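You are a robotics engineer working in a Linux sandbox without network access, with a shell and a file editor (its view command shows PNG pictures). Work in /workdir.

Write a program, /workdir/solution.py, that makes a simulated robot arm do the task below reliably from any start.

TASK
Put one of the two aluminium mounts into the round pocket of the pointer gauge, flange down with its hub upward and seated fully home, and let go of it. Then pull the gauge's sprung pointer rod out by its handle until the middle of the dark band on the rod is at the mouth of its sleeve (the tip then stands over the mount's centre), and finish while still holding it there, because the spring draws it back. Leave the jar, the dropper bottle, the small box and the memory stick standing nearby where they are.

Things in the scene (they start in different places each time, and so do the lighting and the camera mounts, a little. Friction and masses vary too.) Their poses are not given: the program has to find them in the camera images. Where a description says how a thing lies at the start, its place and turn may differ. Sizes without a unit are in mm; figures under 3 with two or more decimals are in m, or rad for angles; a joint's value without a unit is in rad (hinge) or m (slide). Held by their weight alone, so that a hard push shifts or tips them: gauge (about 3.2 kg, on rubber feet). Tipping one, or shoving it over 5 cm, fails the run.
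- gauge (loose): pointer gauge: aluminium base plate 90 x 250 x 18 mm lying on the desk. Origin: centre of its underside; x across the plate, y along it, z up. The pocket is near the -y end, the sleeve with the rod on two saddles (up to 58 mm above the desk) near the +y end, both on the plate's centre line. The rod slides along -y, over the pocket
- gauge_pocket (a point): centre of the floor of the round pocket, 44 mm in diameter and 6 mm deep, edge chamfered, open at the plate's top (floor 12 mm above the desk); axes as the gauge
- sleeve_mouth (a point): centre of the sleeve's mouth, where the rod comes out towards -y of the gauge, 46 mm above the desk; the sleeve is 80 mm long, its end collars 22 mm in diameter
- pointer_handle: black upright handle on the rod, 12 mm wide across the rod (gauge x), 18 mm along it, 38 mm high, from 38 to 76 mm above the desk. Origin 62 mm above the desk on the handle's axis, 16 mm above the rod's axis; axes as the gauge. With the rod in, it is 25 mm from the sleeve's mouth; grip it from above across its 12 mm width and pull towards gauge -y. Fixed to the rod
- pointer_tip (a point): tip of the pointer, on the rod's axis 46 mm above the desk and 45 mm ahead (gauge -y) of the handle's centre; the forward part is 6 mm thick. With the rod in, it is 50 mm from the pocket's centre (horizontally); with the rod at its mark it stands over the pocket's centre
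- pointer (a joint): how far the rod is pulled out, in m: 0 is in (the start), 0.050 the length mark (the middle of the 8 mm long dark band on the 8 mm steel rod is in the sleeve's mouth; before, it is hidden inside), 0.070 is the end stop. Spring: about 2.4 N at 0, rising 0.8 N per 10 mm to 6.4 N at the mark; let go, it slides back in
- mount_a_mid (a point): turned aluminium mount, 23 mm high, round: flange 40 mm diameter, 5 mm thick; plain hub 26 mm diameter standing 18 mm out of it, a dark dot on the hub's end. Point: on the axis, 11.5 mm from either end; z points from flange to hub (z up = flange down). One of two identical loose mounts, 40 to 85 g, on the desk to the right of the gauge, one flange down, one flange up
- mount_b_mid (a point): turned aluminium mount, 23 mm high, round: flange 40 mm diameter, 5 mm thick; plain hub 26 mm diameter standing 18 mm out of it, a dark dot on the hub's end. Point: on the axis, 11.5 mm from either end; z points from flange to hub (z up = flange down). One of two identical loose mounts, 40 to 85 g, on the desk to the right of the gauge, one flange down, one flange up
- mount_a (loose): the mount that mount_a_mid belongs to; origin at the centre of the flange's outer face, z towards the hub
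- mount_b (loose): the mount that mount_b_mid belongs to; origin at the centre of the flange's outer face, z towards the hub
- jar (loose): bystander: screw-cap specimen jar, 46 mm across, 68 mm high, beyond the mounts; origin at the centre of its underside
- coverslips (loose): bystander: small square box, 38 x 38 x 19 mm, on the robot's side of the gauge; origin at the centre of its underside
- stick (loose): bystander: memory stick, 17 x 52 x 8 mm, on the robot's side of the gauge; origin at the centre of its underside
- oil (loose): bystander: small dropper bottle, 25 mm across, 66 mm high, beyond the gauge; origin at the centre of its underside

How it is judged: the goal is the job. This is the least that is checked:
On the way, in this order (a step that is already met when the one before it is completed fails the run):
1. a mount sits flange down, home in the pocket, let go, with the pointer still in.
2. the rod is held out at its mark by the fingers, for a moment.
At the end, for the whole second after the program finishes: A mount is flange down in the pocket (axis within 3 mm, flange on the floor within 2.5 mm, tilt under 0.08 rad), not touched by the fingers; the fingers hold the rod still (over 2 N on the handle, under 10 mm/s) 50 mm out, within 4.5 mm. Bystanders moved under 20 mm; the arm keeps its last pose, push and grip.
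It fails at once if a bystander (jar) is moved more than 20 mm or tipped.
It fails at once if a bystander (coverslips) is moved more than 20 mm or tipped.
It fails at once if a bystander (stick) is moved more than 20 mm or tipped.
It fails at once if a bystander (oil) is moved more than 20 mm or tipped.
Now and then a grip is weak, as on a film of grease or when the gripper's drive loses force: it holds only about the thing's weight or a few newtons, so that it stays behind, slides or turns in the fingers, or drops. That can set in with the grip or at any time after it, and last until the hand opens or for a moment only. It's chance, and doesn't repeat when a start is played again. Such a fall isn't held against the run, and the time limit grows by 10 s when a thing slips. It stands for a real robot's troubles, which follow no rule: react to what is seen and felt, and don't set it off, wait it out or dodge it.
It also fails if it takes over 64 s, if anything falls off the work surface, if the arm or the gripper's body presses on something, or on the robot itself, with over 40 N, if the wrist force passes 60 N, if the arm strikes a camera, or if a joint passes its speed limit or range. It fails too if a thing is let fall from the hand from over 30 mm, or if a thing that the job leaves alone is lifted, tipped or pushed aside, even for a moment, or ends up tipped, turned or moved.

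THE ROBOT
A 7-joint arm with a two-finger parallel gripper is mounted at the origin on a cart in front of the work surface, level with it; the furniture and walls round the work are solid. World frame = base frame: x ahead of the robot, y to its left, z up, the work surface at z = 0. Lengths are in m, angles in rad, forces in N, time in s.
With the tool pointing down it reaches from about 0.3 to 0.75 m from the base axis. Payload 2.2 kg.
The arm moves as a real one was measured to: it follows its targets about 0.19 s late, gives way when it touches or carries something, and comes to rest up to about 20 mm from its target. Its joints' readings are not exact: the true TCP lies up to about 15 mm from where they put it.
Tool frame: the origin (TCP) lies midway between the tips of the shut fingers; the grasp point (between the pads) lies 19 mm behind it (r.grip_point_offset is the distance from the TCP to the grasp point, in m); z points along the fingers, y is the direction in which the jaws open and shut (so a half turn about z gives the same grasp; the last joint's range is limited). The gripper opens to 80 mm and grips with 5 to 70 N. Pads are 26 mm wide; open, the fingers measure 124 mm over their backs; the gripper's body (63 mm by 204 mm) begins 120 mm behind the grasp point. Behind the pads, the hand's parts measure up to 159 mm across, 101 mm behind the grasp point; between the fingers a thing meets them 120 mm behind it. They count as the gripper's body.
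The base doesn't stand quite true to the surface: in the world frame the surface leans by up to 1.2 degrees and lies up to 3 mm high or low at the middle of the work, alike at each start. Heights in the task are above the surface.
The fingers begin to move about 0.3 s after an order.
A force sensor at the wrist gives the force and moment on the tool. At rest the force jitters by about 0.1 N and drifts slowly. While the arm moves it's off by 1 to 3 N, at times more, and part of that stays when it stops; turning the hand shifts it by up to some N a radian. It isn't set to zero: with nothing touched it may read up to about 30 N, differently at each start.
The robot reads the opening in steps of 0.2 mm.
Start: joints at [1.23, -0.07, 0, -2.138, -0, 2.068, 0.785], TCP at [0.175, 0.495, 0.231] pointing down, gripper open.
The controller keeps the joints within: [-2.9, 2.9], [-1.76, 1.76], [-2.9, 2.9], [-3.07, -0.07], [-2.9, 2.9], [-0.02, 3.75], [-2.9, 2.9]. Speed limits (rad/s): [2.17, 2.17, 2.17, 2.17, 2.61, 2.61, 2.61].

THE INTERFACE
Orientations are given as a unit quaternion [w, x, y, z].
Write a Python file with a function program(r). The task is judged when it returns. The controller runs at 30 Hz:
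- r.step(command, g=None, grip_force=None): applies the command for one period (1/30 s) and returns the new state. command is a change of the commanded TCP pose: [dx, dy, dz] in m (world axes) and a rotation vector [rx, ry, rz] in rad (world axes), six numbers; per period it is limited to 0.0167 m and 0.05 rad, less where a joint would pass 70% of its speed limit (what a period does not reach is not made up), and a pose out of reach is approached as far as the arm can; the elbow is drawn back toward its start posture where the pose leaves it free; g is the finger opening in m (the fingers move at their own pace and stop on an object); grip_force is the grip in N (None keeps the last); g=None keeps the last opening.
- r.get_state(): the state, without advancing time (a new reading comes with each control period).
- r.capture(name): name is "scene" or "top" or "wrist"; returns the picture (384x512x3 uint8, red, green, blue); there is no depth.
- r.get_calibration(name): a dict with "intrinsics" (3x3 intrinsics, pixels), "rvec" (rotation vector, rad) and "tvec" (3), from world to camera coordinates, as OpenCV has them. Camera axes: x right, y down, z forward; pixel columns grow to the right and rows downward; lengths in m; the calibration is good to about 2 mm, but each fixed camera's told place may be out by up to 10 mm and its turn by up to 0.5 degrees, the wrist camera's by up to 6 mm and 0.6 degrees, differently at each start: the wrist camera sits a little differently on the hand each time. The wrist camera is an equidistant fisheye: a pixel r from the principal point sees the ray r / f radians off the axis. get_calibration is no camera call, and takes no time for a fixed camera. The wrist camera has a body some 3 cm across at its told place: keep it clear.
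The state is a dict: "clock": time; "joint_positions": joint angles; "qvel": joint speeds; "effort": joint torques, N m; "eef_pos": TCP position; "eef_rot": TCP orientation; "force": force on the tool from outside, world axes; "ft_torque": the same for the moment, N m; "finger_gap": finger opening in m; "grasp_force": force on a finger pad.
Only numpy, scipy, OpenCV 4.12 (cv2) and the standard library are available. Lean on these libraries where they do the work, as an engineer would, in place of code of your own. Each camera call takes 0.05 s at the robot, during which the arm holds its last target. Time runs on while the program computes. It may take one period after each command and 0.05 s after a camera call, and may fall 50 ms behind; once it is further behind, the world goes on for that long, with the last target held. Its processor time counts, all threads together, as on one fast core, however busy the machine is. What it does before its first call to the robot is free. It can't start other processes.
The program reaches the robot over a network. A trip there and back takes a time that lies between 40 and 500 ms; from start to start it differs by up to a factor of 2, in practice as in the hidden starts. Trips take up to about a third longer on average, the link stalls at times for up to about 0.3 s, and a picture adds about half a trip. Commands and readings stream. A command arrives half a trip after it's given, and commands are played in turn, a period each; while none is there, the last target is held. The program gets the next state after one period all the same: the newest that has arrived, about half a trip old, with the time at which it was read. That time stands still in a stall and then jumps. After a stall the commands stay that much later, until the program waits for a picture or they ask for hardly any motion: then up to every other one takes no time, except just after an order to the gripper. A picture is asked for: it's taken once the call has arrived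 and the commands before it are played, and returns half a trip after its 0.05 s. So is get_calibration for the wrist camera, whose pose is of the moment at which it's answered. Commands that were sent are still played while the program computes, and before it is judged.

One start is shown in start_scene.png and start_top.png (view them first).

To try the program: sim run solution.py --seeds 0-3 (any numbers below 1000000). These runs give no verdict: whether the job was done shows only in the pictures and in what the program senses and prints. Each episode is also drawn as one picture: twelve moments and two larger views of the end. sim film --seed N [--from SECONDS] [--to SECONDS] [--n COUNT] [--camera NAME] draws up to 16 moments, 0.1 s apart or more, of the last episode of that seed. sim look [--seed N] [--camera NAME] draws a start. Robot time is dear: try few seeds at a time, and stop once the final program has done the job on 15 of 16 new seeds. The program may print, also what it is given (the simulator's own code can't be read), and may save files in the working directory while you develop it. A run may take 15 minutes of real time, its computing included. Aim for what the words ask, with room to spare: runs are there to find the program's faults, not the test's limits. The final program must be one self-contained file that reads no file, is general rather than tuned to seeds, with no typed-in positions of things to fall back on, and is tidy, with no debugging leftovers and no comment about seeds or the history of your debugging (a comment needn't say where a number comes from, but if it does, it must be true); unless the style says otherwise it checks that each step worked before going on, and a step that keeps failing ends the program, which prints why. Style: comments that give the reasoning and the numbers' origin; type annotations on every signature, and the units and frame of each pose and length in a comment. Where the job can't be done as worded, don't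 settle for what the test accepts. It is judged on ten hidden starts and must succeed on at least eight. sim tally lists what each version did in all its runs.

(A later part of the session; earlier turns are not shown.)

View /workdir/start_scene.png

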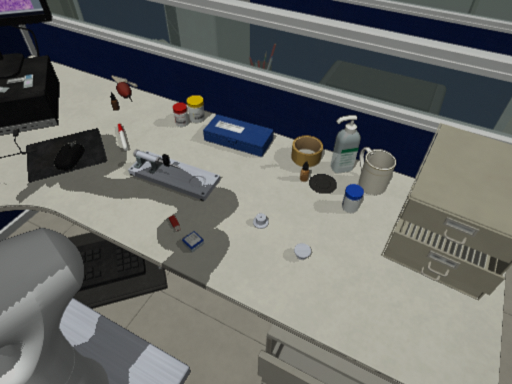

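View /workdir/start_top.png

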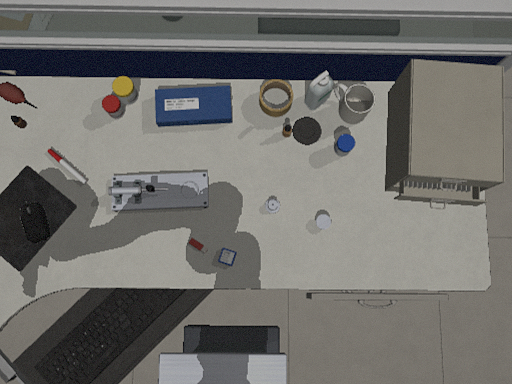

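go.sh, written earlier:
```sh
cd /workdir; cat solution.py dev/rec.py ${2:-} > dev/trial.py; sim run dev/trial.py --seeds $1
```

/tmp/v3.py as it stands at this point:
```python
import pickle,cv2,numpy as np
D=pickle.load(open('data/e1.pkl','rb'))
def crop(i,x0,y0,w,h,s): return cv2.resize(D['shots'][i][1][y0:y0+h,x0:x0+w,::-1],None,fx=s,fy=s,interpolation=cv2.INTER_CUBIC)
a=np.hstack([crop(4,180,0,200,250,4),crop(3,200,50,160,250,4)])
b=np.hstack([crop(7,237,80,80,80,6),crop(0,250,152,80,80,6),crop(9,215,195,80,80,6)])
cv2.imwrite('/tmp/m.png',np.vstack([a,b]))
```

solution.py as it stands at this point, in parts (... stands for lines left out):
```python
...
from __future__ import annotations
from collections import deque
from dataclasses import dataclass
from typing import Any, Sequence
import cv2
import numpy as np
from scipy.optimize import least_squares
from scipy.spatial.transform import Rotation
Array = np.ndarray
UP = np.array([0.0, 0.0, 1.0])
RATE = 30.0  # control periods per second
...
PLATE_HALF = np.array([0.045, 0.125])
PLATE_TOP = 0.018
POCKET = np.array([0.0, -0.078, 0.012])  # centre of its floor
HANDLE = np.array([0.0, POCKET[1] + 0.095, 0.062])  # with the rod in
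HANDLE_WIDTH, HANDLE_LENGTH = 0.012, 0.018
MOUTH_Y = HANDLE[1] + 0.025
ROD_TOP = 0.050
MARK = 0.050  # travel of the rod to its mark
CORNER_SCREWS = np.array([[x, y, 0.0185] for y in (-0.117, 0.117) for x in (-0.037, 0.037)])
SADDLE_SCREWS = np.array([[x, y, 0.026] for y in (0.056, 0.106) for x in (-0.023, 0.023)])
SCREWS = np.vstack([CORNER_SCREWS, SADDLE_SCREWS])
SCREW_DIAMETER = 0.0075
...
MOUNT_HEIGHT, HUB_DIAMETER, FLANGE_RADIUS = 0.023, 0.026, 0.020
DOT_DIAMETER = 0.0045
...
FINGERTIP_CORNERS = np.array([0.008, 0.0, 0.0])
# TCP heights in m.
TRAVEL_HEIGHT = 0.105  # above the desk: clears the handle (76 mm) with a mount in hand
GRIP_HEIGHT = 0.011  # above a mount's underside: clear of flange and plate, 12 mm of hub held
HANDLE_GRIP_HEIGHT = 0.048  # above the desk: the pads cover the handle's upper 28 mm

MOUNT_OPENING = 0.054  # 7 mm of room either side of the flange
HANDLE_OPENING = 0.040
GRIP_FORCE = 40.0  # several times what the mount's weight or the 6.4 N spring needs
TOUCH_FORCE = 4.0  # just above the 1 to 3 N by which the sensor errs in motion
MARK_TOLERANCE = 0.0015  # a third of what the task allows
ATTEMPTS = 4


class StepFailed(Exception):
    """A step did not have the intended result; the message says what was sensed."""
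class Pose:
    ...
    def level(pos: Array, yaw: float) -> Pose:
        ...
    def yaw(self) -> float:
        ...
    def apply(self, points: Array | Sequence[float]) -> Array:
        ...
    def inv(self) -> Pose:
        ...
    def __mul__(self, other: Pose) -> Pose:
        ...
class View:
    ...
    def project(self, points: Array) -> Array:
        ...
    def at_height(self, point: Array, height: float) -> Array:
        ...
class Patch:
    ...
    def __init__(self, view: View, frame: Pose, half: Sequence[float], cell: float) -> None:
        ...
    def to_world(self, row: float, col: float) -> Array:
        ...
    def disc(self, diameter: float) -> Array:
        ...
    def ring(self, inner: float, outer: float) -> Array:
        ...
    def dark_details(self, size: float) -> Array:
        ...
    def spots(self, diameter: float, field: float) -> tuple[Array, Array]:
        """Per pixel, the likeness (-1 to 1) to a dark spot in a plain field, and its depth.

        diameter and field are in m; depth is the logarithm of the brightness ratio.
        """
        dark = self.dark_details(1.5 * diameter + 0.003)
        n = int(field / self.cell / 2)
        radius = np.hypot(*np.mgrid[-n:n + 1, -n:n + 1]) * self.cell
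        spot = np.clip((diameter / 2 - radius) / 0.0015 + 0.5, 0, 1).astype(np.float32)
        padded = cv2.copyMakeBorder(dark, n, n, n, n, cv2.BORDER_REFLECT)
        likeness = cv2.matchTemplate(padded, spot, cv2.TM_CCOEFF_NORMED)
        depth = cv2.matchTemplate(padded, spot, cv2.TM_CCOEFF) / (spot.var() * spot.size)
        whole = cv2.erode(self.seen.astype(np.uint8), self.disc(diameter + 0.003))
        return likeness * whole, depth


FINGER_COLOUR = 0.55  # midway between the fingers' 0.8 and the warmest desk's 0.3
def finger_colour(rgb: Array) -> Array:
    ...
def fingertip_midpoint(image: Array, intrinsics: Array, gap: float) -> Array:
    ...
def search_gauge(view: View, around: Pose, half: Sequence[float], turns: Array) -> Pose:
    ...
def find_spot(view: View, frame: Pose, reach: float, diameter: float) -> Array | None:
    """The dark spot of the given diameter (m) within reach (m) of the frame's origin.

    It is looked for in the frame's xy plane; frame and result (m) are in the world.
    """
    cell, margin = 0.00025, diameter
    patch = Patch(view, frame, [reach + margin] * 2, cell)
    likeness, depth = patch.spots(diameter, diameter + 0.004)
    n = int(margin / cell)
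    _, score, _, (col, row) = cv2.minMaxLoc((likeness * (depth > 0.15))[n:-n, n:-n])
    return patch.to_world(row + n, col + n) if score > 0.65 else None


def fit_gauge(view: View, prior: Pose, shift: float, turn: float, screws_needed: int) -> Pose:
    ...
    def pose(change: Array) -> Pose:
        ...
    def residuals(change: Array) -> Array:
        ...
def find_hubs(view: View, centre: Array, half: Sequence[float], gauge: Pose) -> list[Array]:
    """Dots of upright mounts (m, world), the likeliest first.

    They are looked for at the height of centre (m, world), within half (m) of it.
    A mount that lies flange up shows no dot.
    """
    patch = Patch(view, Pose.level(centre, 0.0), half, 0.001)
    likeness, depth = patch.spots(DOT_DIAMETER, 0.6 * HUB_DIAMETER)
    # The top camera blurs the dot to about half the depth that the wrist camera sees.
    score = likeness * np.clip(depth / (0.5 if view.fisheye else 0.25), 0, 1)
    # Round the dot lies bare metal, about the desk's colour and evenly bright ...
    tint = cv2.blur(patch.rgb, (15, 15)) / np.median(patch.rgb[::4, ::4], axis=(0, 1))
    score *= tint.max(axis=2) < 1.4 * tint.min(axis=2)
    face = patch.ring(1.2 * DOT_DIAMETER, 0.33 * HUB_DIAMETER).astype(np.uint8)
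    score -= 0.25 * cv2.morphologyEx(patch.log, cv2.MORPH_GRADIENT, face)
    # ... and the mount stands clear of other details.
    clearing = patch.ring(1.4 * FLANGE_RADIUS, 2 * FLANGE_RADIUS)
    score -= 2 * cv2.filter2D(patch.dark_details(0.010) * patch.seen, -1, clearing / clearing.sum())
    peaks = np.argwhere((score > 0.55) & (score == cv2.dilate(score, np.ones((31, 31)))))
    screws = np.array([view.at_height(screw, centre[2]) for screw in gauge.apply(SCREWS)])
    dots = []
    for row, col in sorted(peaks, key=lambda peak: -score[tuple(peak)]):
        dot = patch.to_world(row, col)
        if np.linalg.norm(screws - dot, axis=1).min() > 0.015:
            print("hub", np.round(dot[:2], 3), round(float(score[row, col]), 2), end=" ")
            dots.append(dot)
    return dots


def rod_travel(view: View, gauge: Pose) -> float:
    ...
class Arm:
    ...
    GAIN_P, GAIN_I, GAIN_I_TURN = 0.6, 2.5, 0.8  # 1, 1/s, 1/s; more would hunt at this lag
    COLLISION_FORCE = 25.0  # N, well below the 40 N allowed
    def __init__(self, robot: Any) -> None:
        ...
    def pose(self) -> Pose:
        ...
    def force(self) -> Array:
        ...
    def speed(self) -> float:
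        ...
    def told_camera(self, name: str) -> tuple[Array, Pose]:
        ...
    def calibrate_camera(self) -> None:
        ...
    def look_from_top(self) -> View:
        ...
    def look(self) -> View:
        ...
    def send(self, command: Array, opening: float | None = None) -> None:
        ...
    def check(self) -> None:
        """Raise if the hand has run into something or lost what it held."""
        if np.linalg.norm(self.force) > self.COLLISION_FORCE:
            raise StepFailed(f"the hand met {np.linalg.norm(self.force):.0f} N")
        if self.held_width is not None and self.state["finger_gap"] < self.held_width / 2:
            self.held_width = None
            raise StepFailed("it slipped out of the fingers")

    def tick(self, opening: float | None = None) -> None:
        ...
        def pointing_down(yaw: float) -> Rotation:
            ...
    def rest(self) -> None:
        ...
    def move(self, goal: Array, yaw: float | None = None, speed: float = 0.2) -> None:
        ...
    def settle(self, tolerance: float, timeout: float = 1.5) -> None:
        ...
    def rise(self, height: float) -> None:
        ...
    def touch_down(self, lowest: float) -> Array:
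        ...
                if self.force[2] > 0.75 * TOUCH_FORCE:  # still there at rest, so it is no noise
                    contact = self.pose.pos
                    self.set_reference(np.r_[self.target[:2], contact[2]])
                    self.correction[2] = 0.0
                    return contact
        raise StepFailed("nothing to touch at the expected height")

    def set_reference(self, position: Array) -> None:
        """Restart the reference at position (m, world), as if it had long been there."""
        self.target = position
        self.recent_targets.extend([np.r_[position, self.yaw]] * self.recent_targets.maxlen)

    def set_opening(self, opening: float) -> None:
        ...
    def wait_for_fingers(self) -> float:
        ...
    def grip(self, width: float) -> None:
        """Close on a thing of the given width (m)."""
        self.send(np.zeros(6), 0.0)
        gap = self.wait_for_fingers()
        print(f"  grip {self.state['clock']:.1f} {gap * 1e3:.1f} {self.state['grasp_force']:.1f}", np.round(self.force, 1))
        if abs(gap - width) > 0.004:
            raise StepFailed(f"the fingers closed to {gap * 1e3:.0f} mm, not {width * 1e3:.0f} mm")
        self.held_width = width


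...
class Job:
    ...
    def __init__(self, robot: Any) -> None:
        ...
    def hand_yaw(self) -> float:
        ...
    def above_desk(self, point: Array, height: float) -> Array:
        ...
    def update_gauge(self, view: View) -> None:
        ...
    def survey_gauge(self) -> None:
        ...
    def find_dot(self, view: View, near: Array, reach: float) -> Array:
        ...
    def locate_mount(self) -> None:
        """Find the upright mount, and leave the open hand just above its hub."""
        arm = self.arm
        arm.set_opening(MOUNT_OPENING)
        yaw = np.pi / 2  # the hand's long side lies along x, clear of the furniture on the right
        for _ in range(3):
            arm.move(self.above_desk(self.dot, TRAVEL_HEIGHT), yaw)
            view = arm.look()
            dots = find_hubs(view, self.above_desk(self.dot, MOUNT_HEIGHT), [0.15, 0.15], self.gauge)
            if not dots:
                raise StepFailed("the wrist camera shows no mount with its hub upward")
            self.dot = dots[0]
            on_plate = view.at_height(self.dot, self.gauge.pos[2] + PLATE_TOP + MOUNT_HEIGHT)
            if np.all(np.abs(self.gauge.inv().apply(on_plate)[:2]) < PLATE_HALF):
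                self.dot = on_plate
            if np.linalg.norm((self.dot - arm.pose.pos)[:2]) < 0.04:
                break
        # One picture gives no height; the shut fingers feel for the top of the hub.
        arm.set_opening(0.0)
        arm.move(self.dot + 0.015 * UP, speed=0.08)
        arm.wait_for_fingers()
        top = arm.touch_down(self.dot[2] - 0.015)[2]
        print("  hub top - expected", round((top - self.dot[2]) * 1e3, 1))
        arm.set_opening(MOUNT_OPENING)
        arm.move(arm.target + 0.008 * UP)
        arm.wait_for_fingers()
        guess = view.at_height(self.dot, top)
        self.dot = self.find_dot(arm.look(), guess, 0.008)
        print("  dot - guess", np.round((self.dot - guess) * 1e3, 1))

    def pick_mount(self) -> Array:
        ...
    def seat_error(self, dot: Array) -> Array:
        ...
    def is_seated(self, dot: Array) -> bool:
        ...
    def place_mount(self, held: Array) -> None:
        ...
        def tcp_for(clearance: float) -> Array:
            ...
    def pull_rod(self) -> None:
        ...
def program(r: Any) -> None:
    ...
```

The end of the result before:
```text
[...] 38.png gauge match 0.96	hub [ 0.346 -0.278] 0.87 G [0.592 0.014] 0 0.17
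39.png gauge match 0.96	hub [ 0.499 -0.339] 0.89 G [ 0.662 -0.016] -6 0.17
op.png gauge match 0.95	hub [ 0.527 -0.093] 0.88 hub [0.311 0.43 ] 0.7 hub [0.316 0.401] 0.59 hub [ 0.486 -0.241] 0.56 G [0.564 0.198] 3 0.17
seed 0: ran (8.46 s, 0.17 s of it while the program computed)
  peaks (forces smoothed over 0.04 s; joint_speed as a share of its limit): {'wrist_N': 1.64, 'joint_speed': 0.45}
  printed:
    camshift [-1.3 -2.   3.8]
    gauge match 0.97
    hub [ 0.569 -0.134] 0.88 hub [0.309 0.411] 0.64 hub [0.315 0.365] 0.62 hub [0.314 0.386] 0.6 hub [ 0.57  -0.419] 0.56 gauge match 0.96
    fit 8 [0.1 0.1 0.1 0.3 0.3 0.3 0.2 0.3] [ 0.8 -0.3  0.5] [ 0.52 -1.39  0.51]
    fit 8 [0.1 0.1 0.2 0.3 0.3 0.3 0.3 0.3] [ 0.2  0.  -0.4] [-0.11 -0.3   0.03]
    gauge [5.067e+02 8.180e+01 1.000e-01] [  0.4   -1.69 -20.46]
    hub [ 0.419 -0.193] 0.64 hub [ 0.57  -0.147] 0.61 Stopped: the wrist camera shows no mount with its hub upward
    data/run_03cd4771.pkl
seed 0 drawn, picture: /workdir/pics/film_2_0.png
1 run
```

```bash
cd /workdir; cat > dev/show.py <<'E'
import sys,pickle,cv2,numpy as np
D=pickle.load(open(sys.argv[1],'rb'));ims=[]
for i,v in enumerate(D['views']):
    im=v[0][...,::-1].copy();cv2.putText(im,'%d t=%.1f'%(i,v[5]['clock']),(5,15),0,.5,(0,0,255));ims.append(im)
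if len(sys.argv)>2: ims=[ims[int(i)] for i in sys.argv[2:]]
c=4 if len(ims)>6 else 3 if len(ims)>4 else 2
while len(ims)%c:ims.append(ims[0]*0)
m=np.vstack([np.hstack(ims[i:i+c]) for i in range(0,len(ims),c)])
cv2.imwrite('/tmp/m.png',cv2.resize(m,None,fx=2000/m.shape[1],fy=2000/m.shape[1],interpolation=cv2.INTER_CUBIC))
E
python3 dev/show.py data/run_03cd4771.pkl
```

View /tmp/m.png

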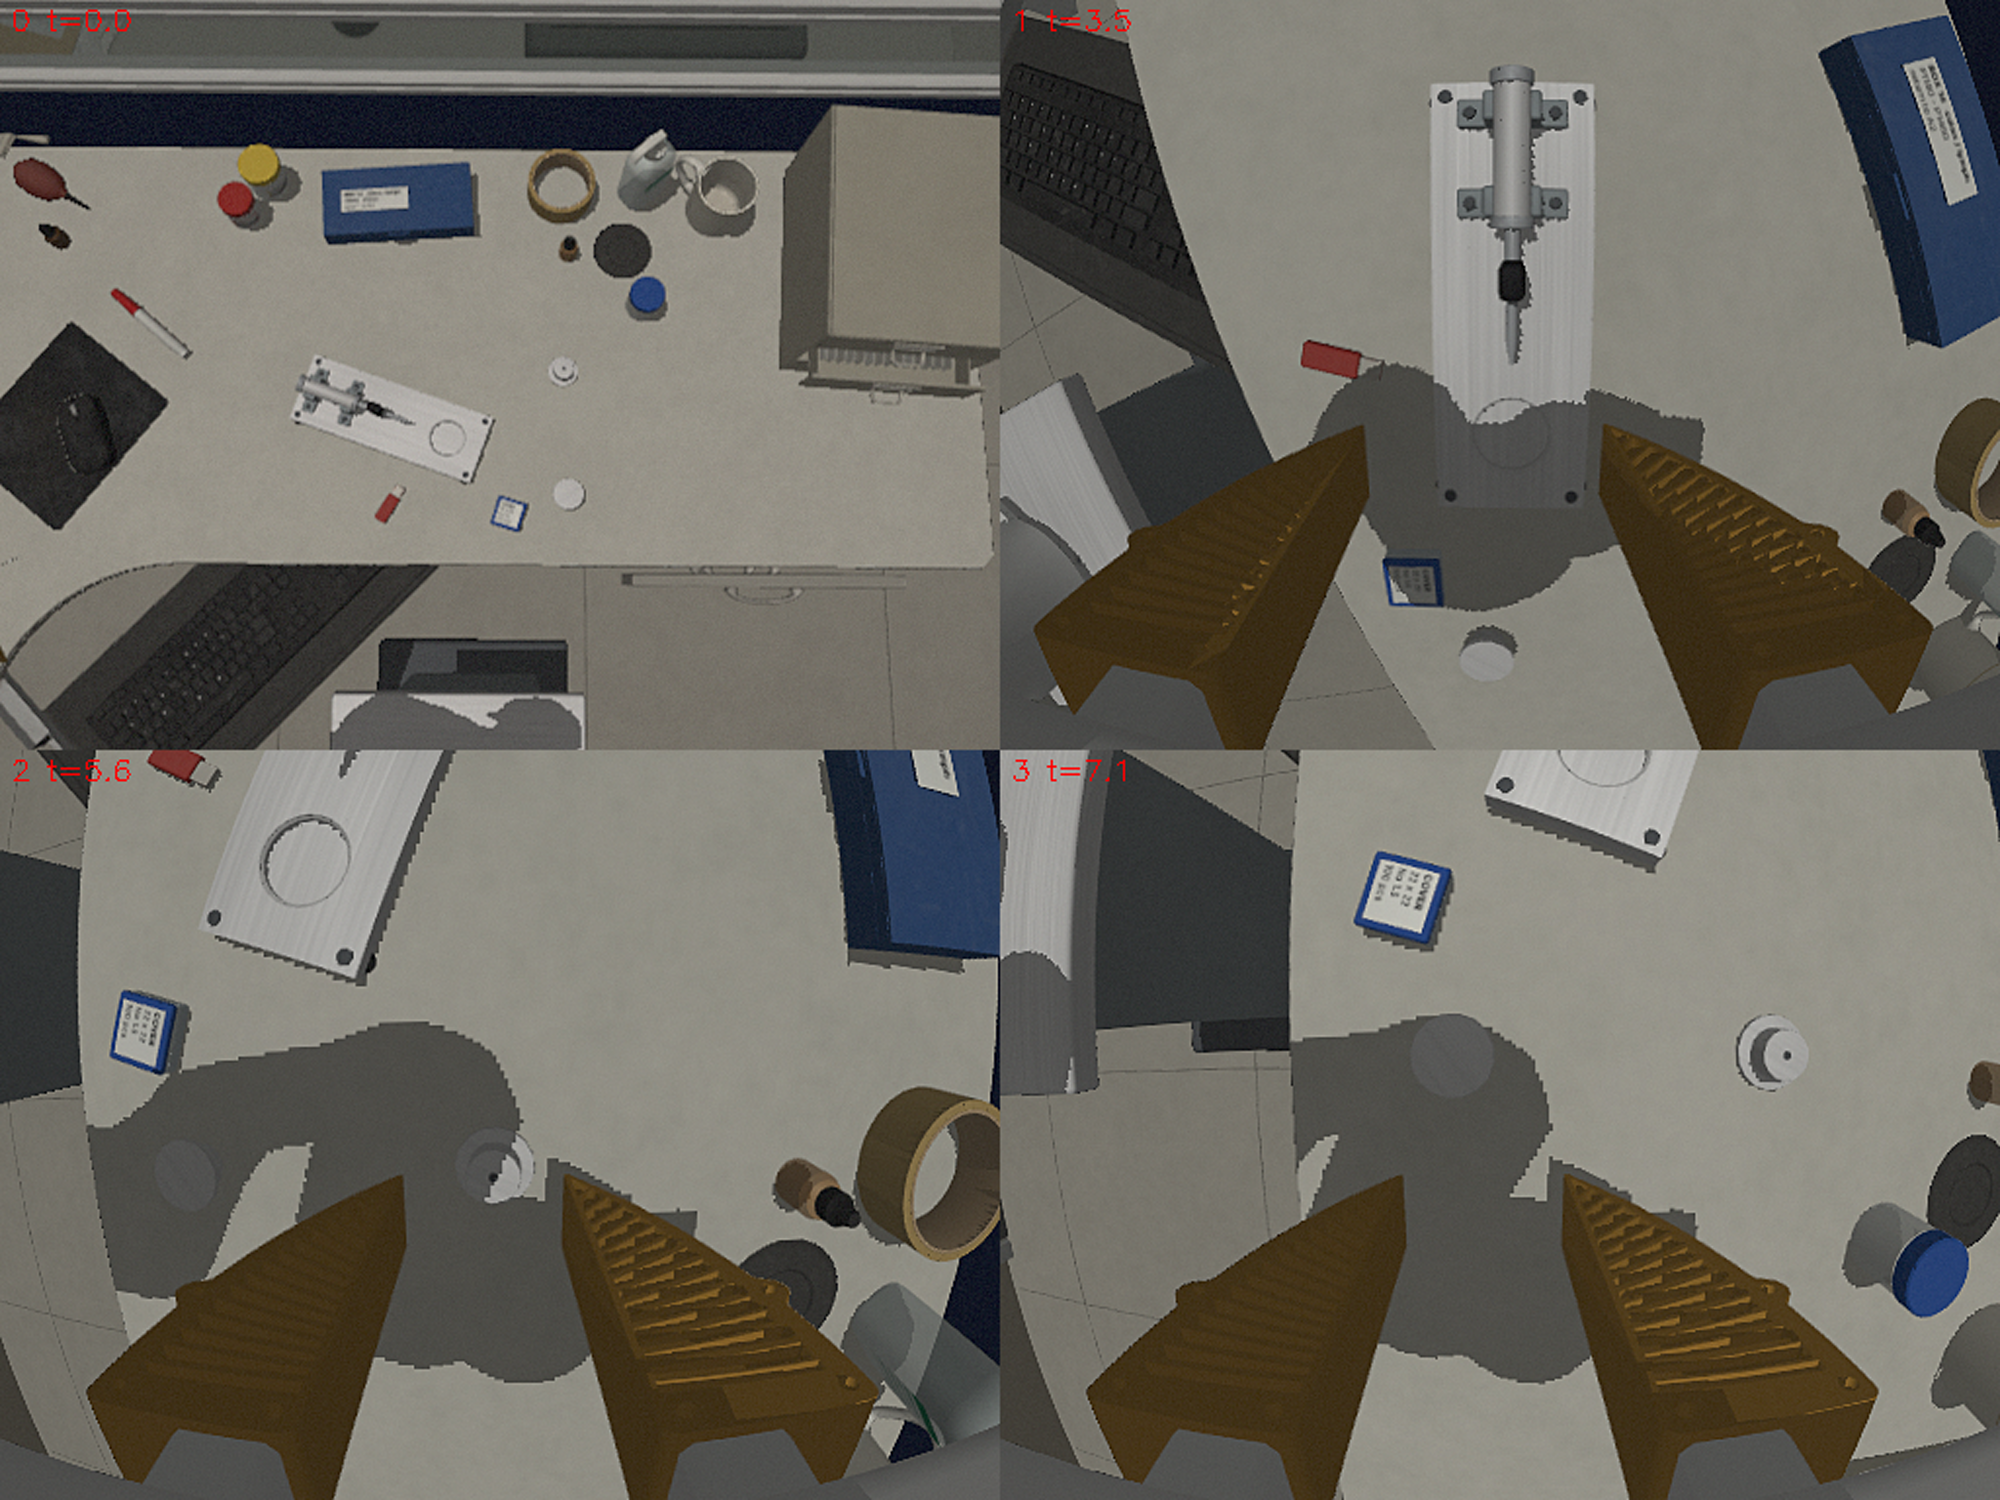

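```bash
cd /workdir; python3 - <<'E'
s=open('solution.py').read()
s=s.replace("self.disc(diameter + 0.003))\n","self.disc(diameter + 0.003), borderValue=0)\n")
s=s.replace('''    # Round the dot lies bare metal, about the desk's colour and evenly bright ...
''','''    # Round the dot lies bare metal of about the desk's colour ...
''')
s=s.replace('''    face = patch.ring(1.2 * DOT_DIAMETER, 0.33 * HUB_DIAMETER).astype(np.uint8)
    score -= 0.25 * cv2.morphologyEx(patch.log, cv2.MORPH_GRADIENT, face)
''','''    if not view.fisheye:  # ... evenly bright, except in the hand's shadow ...
        face = patch.ring(1.2 * DOT_DIAMETER, 0.33 * HUB_DIAMETER).astype(np.uint8)
        score -= 0.25 * cv2.morphologyEx(patch.log, cv2.MORPH_GRADIENT, face)
''')
s=s.replace("score > 0.55","score > 0.6")
s=s.replace('''    return patch.to_world(row + n, col + n) if score > 0.65 else None''','''    if diameter == DOT_DIAMETER: print(f"  dot {score:.2f} {depth[row + n, col + n]:.2f}")
    return patch.to_world(row + n, col + n) if score > 0.65 else None''')
open('solution.py','w').write(s)
E
cat > dev/ld.py <<'E'
import sys,glob,pickle;sys.path.insert(0,'/workdir')
from solution import *
np.set_printoptions(precision=2,suppress=True,linewidth=170)
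def load(f):
    D=pickle.load(open(f,'rb'));D['V']=[View(v[0],v[1],Pose(Rotation.from_quat(v[2]),v[3]),v[4]) for v in D['views']]
    D['G']={i:Pose(Rotation.from_quat(q),p) for i,q,p in D['gauges']};return D
E
cd dev; python3 -c "
from ld import *
D=load('../data/run_03cd4771.pkl')
for i in (1,2,3): find_hubs(D['V'][i],np.array([.5,-.14,.023]),[.2,.2],D['G'][1]);print()
"; bash go.sh 0
```

```text
hub [ 0.43 -0.14] 0.7 hub [ 0.4  -0.12] 0.62 
hub [ 0.57 -0.15] 0.81 
hub [ 0.57 -0.15] 0.93 hub [0.33 0.  ] 0.63 hub [ 0.45 -0.2 ] 0.61 
seed 0: ran (13.27 s, 0.21 s of it while the program computed)
  peaks (forces smoothed over 0.04 s; joint_speed as a share of its limit): {'wrist_N': 6.13, 'joint_speed': 0.45}
  printed:
    camshift [-1.3 -2.   3.8]
    gauge match 0.97
    hub [ 0.569 -0.134] 0.88 hub [0.309 0.411] 0.64 hub [0.315 0.365] 0.62 gauge match 0.96
    fit 8 [0.1 0.1 0.1 0.3 0.3 0.3 0.2 0.3] [ 0.8 -0.3  0.5] [ 0.52 -1.39  0.51]
    fit 8 [0.1 0.1 0.2 0.3 0.3 0.3 0.3 0.3] [ 0.2  0.  -0.4] [-0.11 -0.3   0.03]
    gauge [5.067e+02 8.180e+01 1.000e-01] [  0.4   -1.69 -20.46]
    hub [ 0.57  -0.147] 0.79   touch 8.2 [-1.   0.4  5.5] [ 1.2 -0.3  8. ]
      hub top - expected 4.3
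      dot 0.97 0.95
      dot - guess [ 7.8 -0.3  0. ]
      settle 11.1 n=22 [0.2 0.2 1. ]
      grip 11.9 21.5 40.0 [ 0.1 -0.2  0.1]
    Stopped: the fingers closed to 22 mm, not 26 mm
    data/run_03cd4771.pkl
seed 0 drawn, picture: /workdir/pics/film_3_0.png
1 run
```

```bash
cd /workdir; python3 dev/show.py data/run_03cd4771.pkl; python3 - <<'E'
import sys;sys.path.insert(0,'dev')
from ld import *
D=load('data/run_03cd4771.pkl')
for c,g,s in D['log'][140::4]:
    R=Rotation.from_quat(s['eef_rot'],scalar_first=True)
    print('%.2f'%s['clock'],s['eef_pos']*1e3,R.apply([0,0,1])[:2]*57.3,s['force']-D['log'][0][2]['force'],'%.1f %.1f'%(s['finger_gap']*1e3,s['grasp_force']))
for v in D['V'][2:]:
    d=find_spot(v,Pose.level([.572,-.147,.027],0),.02,DOT_DIAMETER);print(d*1e3,v.project(d[None]),v.camera.pos*1e3)
E
```

View /tmp/m.png

View /workdir/pics/film_3_0.png

```text
5.28 [ 567.15 -130.61  102.46] [-0.66  0.28] [-0.14 -0.15 -0.12] 54.0 0.0
5.41 [ 567.72 -129.91  102.35] [-0.61  0.48] [-0.38  0.57 -0.33] 54.0 0.0
5.65 [ 568.04 -129.57  101.86] [-0.55  0.84] [-0.5   0.28  0.17] 54.0 0.0
5.78 [ 568.54 -130.15  102.19] [-0.49  0.89] [-0.03 -0.32  0.16] 54.0 0.0
5.92 [ 568.91 -132.47  102.7 ] [-0.41  0.88] [-0.02  0.17  0.52] 54.0 0.0
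6.05 [ 568.58 -134.86   99.03] [-0.47  0.92] [-0.33  0.24  1.04] 45.5 0.0
6.18 [ 570.13 -137.96   87.89] [-0.4   0.74] [-0.65  0.02  1.77] 32.5 0.0
6.32 [ 571.2  -141.38   71.01] [-0.49  0.45] [-1.46 -0.88  1.04] 19.3 0.0
6.45 [ 571.12 -144.7    53.81] [-0.68  0.23] [-0.22  0.58 -0.72] 5.8 0.0
6.58 [ 570.45 -146.98   41.39] [-0.84  0.16] [-0.83 -0.56 -0.83] 0.4 0.0
6.72 [ 570.06 -147.28   36.79] [-0.9   0.27] [-0.08 -0.08 -0.24] 0.4 0.0
6.85 [ 570.47 -146.69   36.53] [-0.82  0.42] [0.24 0.18 0.48] 0.4 0.0
6.98 [ 570.64 -146.36   36.3 ] [-0.79  0.48] [-0.26  0.39  0.21] 0.4 0.0
7.12 [ 570.64 -146.38   36.07] [-0.79  0.5 ] [-0.32  0.36  0.13] 0.4 0.0
7.25 [ 570.7  -146.75   35.91] [-0.77  0.5 ] [-0.39  0.44 -0.4 ] 0.4 0.0
7.38 [ 571.19 -147.36   35.89] [-0.66  0.48] [-0.14  0.08  0.09] 0.4 0.0
7.52 [ 571.88 -147.52   35.79] [-0.51  0.47] [0.06 0.14 0.09] 0.4 0.0
7.65 [ 571.82 -147.26   34.27] [-0.37  0.44] [-0.46 -0.    0.11] 0.4 0.0
7.78 [ 570.86 -146.95   30.82] [-0.3  0.4] [ 0.2   0.79 -0.29] 0.4 0.0
7.92 [ 570.39 -146.98   27.29] [-0.23  0.35] [-2.    1.64  7.58] 0.4 4.2
8.05 [ 570.95 -147.18   27.46] [-0.12  0.33] [-1.28  0.87  5.19] 0.4 2.7
8.18 [ 571.25 -147.29   27.45] [-0.07  0.33] [-1.3   0.65  5.74] 0.4 2.8
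8.32 [ 571.35 -147.36   27.5 ] [-0.05  0.33] [-1.44  0.89  5.31] 0.4 2.6
8.45 [ 571.43 -147.41   27.73] [-0.04  0.28] [-0.76  0.63  3.28] 0.4 1.5
8.58 [ 571.49 -147.69   28.02] [-0.04  0.22] [-0.72  0.53  0.94] 6.0 0.6
8.72 [ 571.59 -148.38   28.58] [-0.    0.14] [-0.29  0.05  0.47] 18.6 0.1
8.85 [ 571.78 -148.48   29.01] [0.03 0.12] [-0.25  0.32 -0.22] 31.9 0.0
8.98 [ 571.78 -148.3    28.97] [0.02 0.12] [-0.4   0.1   0.19] 45.3 0.0
9.12 [ 571.77 -148.22   28.91] [0.01 0.13] [-0.31  0.02 -0.13] 53.4 0.0
9.25 [ 571.73 -148.22   28.85] [0.01 0.14] [-0.32  0.22  0.09] 54.0 0.0
9.38 [ 571.68 -148.23   28.79] [-0.    0.14] [-0.11  0.36 -0.1 ] 54.0 0.0
9.69 [ 571.66 -148.23   28.78] [-0.    0.15] [-0.12  0.39 -0.  ] 54.0 0.0
9.82 [ 571.74 -148.26   28.95] [0.01 0.15] [-0.02  0.07 -0.37] 54.0 0.0
9.96 [ 572.63 -147.98   30.49] [0.15 0.09] [-0.52  0.09 -0.15] 54.0 0.0
10.09 [ 573.02 -146.98   30.89] [0.18 0.09] [-0.25  0.21  0.11] 54.0 0.0
10.22 [ 572.51 -145.69   30.15] [0.1  0.14] [-0.91  0.7   0.37] 54.0 0.0
10.36 [ 571.6  -144.81   27.26] [-0.1  0.2] [-0.17 -0.37  0.03] 54.0 0.0
10.49 [ 571.18 -144.68   22.5 ] [-0.19  0.2 ] [ 0.03 -0.33 -0.09] 54.0 0.0
10.62 [ 571.02 -144.84   18.48] [-0.25  0.17] [ 0.05 -0.16  0.05] 54.0 0.0
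10.76 [ 572.31 -144.99   16.49] [-0.26  0.15] [-0.71 -0.29  0.42] 54.0 0.0
10.89 [ 574.86 -145.27   16.08] [-0.16  0.11] [ 0.07 -0.12  0.14] 54.0 0.0
11.03 [ 577.43 -145.58   16.43] [-0.    0.06] [ 0.02 -0.06  0.3 ] 54.0 0.0
11.16 [ 578.08 -145.75   16.4 ] [0.03 0.04] [-0.78  0.37 -0.22] 54.0 0.0
11.29 [ 577.87 -146.     16.14] [0.   0.03] [-0.52  0.05 -0.37] 54.0 0.0
11.43 [ 577.74 -146.15   15.99] [-0.01  0.03] [-0.27  0.04 -0.28] 54.0 0.0
11.56 [ 577.72 -146.16   15.96] [-0.02  0.03] [-0.42  0.06 -0.05] 45.5 0.0
11.69 [ 577.72 -146.11   15.94] [-0.02  0.03] [-0.58  0.19 -0.  ] 32.5 0.0
11.82 [ 577.73 -146.08   15.93] [-0.02  0.03] [-0.18  0.24  0.27] 21.5 40.0
  dot 0.89 0.77
[ 570.5 -146.    27. ] [[252.04 218.35]] [573.51 -64.21 283.41]
  dot 0.96 0.95
[ 577.75 -146.     27.  ] [[256.3  225.58]] [573.74 -80.75 209.56]
```

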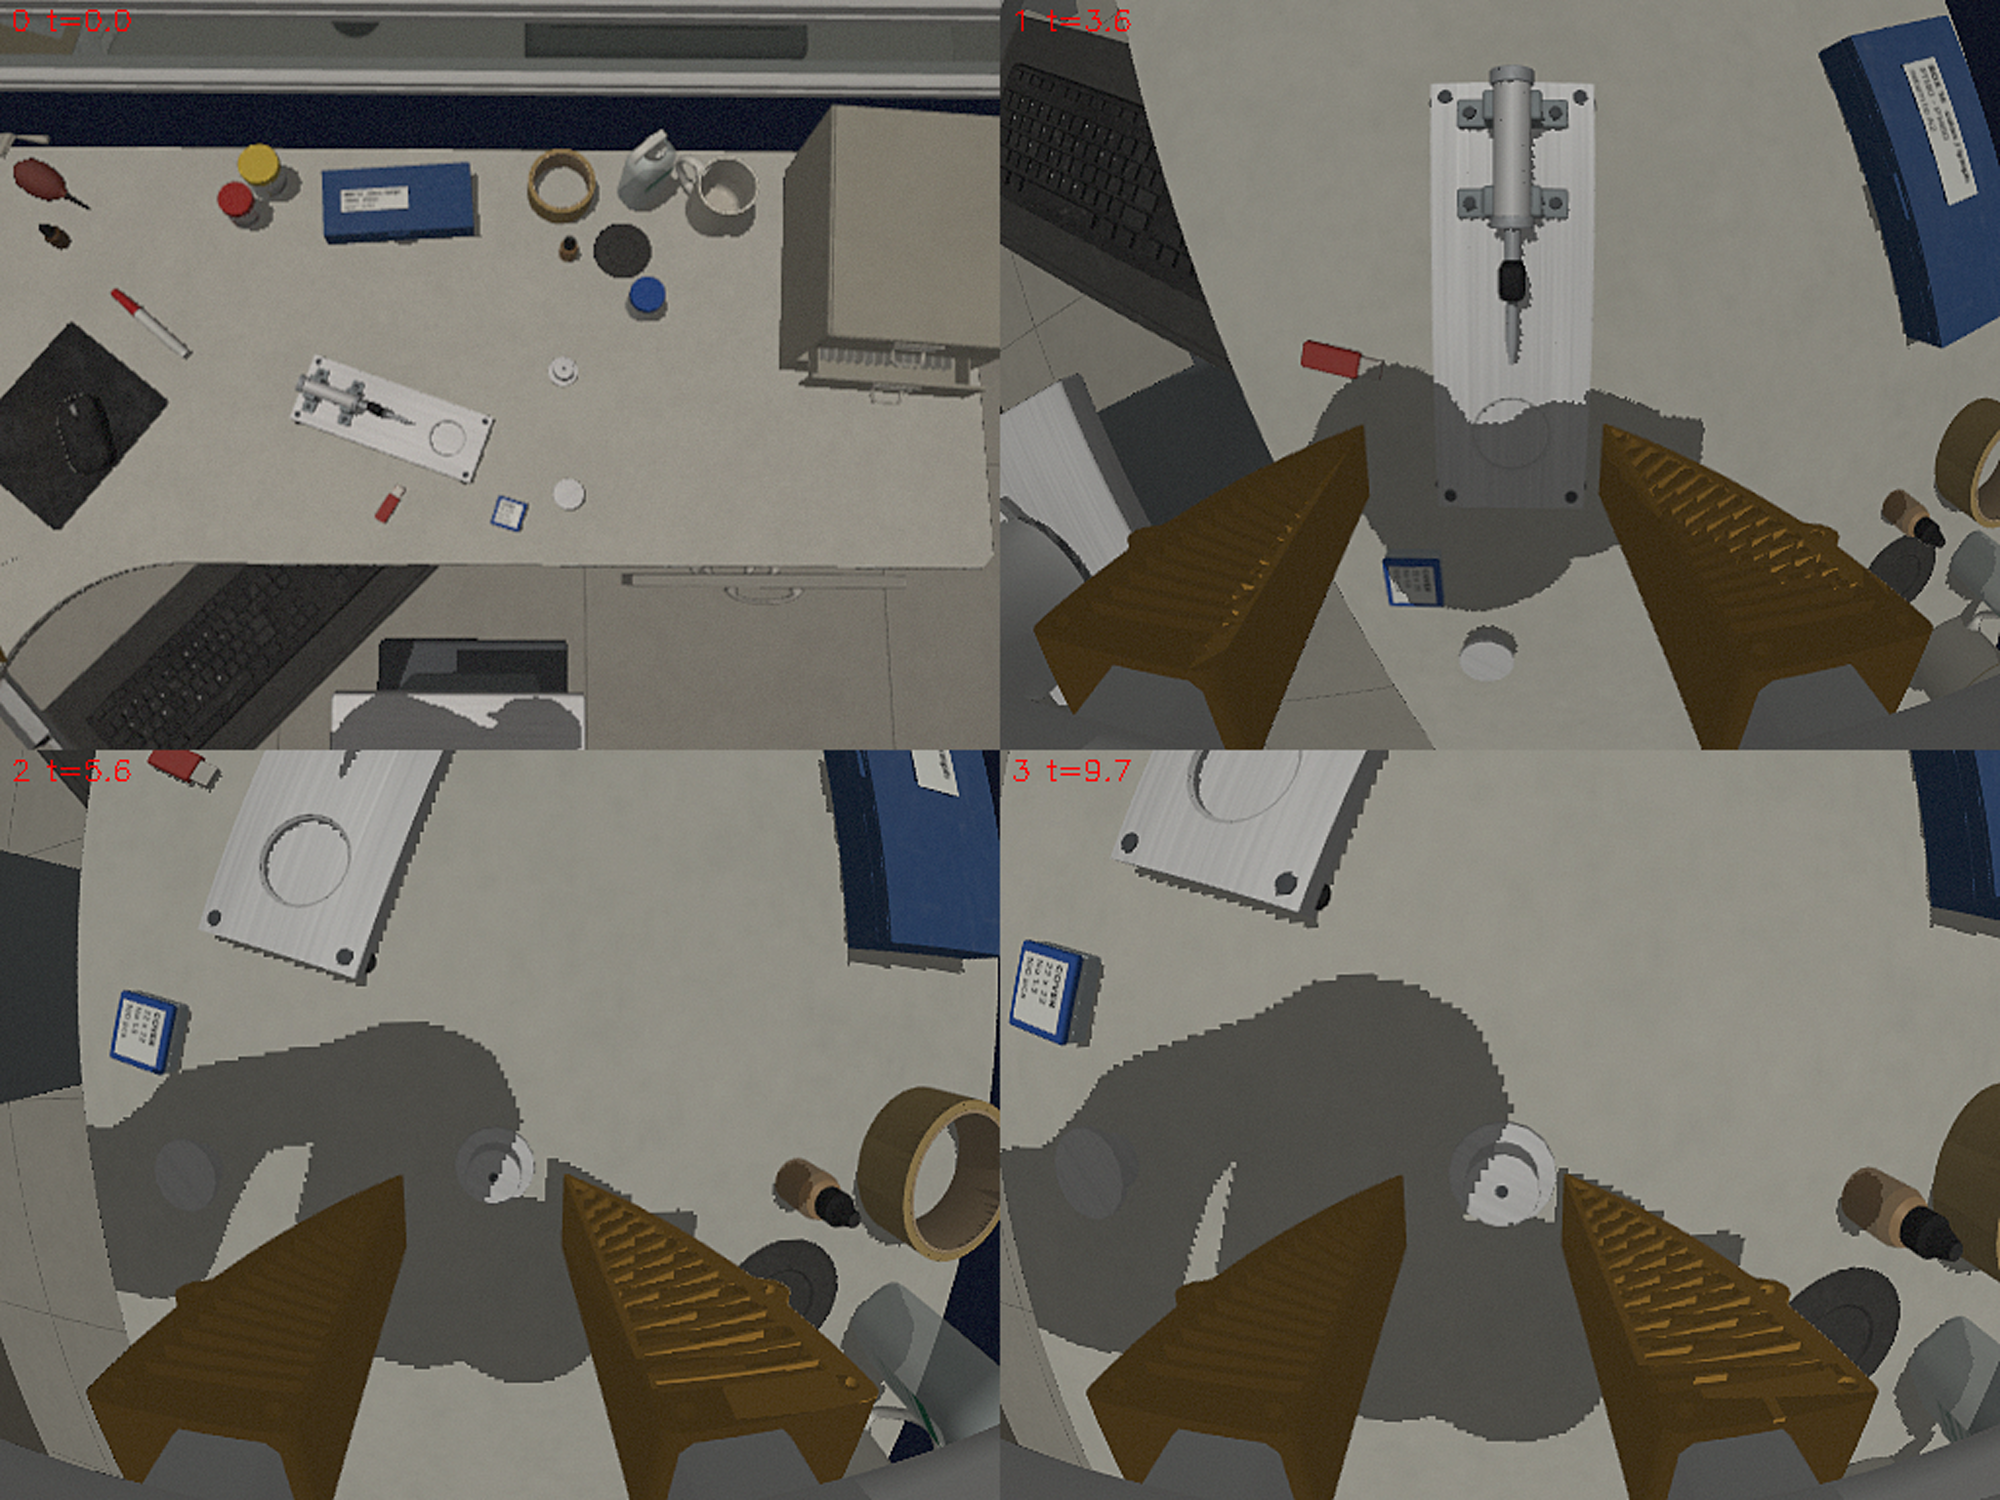

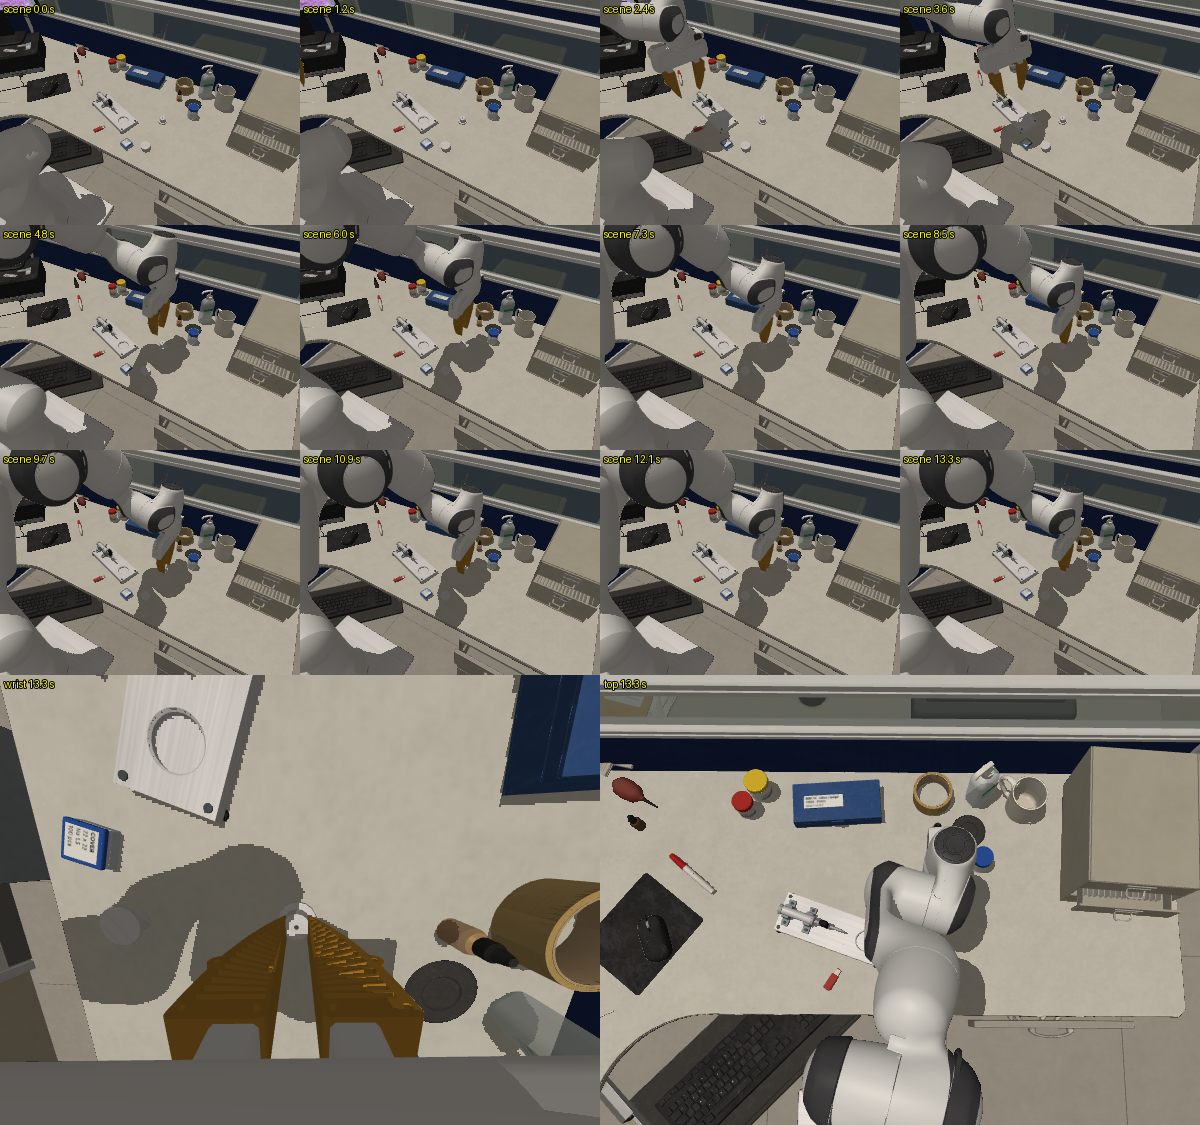

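```bash
cd /workdir; python3 - <<'E'
s=open('solution.py').read()
s=s.replace('''        arm.set_opening(MOUNT_OPENING)
        arm.move(arm.target + 0.008 * UP)
''','''        arm.lift_off()  # or the opening fingers would drag the mount along
        arm.set_opening(MOUNT_OPENING)
''')
s=s.replace('''    def set_reference(''','''    def lift_off(self) -> None:
        """Rise until the readings show 3 mm of air; friction swallows the first 8 mm or so."""
        clear = self.pose.pos[2] + 0.003
        self.move(self.target + 0.012 * UP)
        for _ in range(int(1.5 * RATE)):
            if self.pose.pos[2] > clear:
                return
            self.tick()
        raise StepFailed("the hand does not lift")

    def set_reference(''')
s=s.replace("GRIP_FORCE = 40.0  # several times what the mount's weight or the 6.4 N spring needs\n","GRIP_FORCE = 30.0  # several times what the mount's weight or the 6.4 N spring needs\nPAD_GIVE = 0.0034  # m by which the soft pads yield at that force (measured: 0.11 mm/N)\n")
s=s.replace("abs(gap - width) > 0.004","abs(gap + PAD_GIVE - width) > 0.004").replace("< self.held_width / 2","< self.held_width / 3")
s=s.replace("self.dot + 0.015 * UP","self.dot + 0.018 * UP")
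open('solution.py','w').write(s)
E
bash dev/go.sh 0
```

```text
seed 0: ran (20.87 s, 0.3 s of it while the program computed)
  peaks (forces smoothed over 0.04 s; joint_speed as a share of its limit): {'wrist_N': 11.18, 'joint_speed': 0.45}
  printed:
    camshift [-1.3 -2.   3.8]
    gauge match 0.97
    hub [ 0.569 -0.134] 0.88 hub [0.309 0.411] 0.64 hub [0.315 0.365] 0.62 gauge match 0.96
    fit 8 [0.1 0.1 0.1 0.3 0.3 0.3 0.2 0.3] [ 0.8 -0.3  0.5] [ 0.52 -1.39  0.51]
    fit 8 [0.1 0.1 0.2 0.3 0.3 0.3 0.3 0.3] [ 0.2  0.  -0.4] [-0.11 -0.3   0.03]
    gauge [5.067e+02 8.180e+01 1.000e-01] [  0.4   -1.69 -20.46]
    hub [ 0.571 -0.147] 0.81   touch 8.2 [-1.   0.2  5.3] [ 1.9 -0.7  7. ]
      hub top - expected 4.4
      dot 0.91 0.88
      dot - guess [0.8 0.5 0. ]
      settle 11.8 n=20 [-1.2  0.4  1.2]
      grip 12.6 21.9 30.0 [ 0.1 -0.1 -0.1]
      dot 0.96 0.91
      held [  0.4  -0.  -11.4]
      settle 15.6 n=15 [-2.6 -0.9 -0.7]
    fit 2 [0.4 0.4] [-0.5  0.5 -1.9] [-0.03 -0.06  0.2 ]
      dot 0.94 0.92
      held now [  0.4  -0.  -11.4]
      touch 18.0 [-2.8  0.1  9.8] [2.  0.1 9.8]
    fit 2 [0.1 0.1] [-0.3  0.3 -0.6] [-0.02 -0.03  0.09]
      dot 0.91 0.87
      seat error [2.  0.1 4.3]
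    fit 2 [0.1 0.1] [0.1 0.1 0. ] [-0.   -0.03  0.08]
      dot 0.95 0.89
      seat error [2.1 0.1 4.3]
    Stopped: the mount is not home in the pocket
    data/run_03cd4771.pkl
seed 0 drawn, picture: /workdir/pics/film_4_0.png
1 run
```

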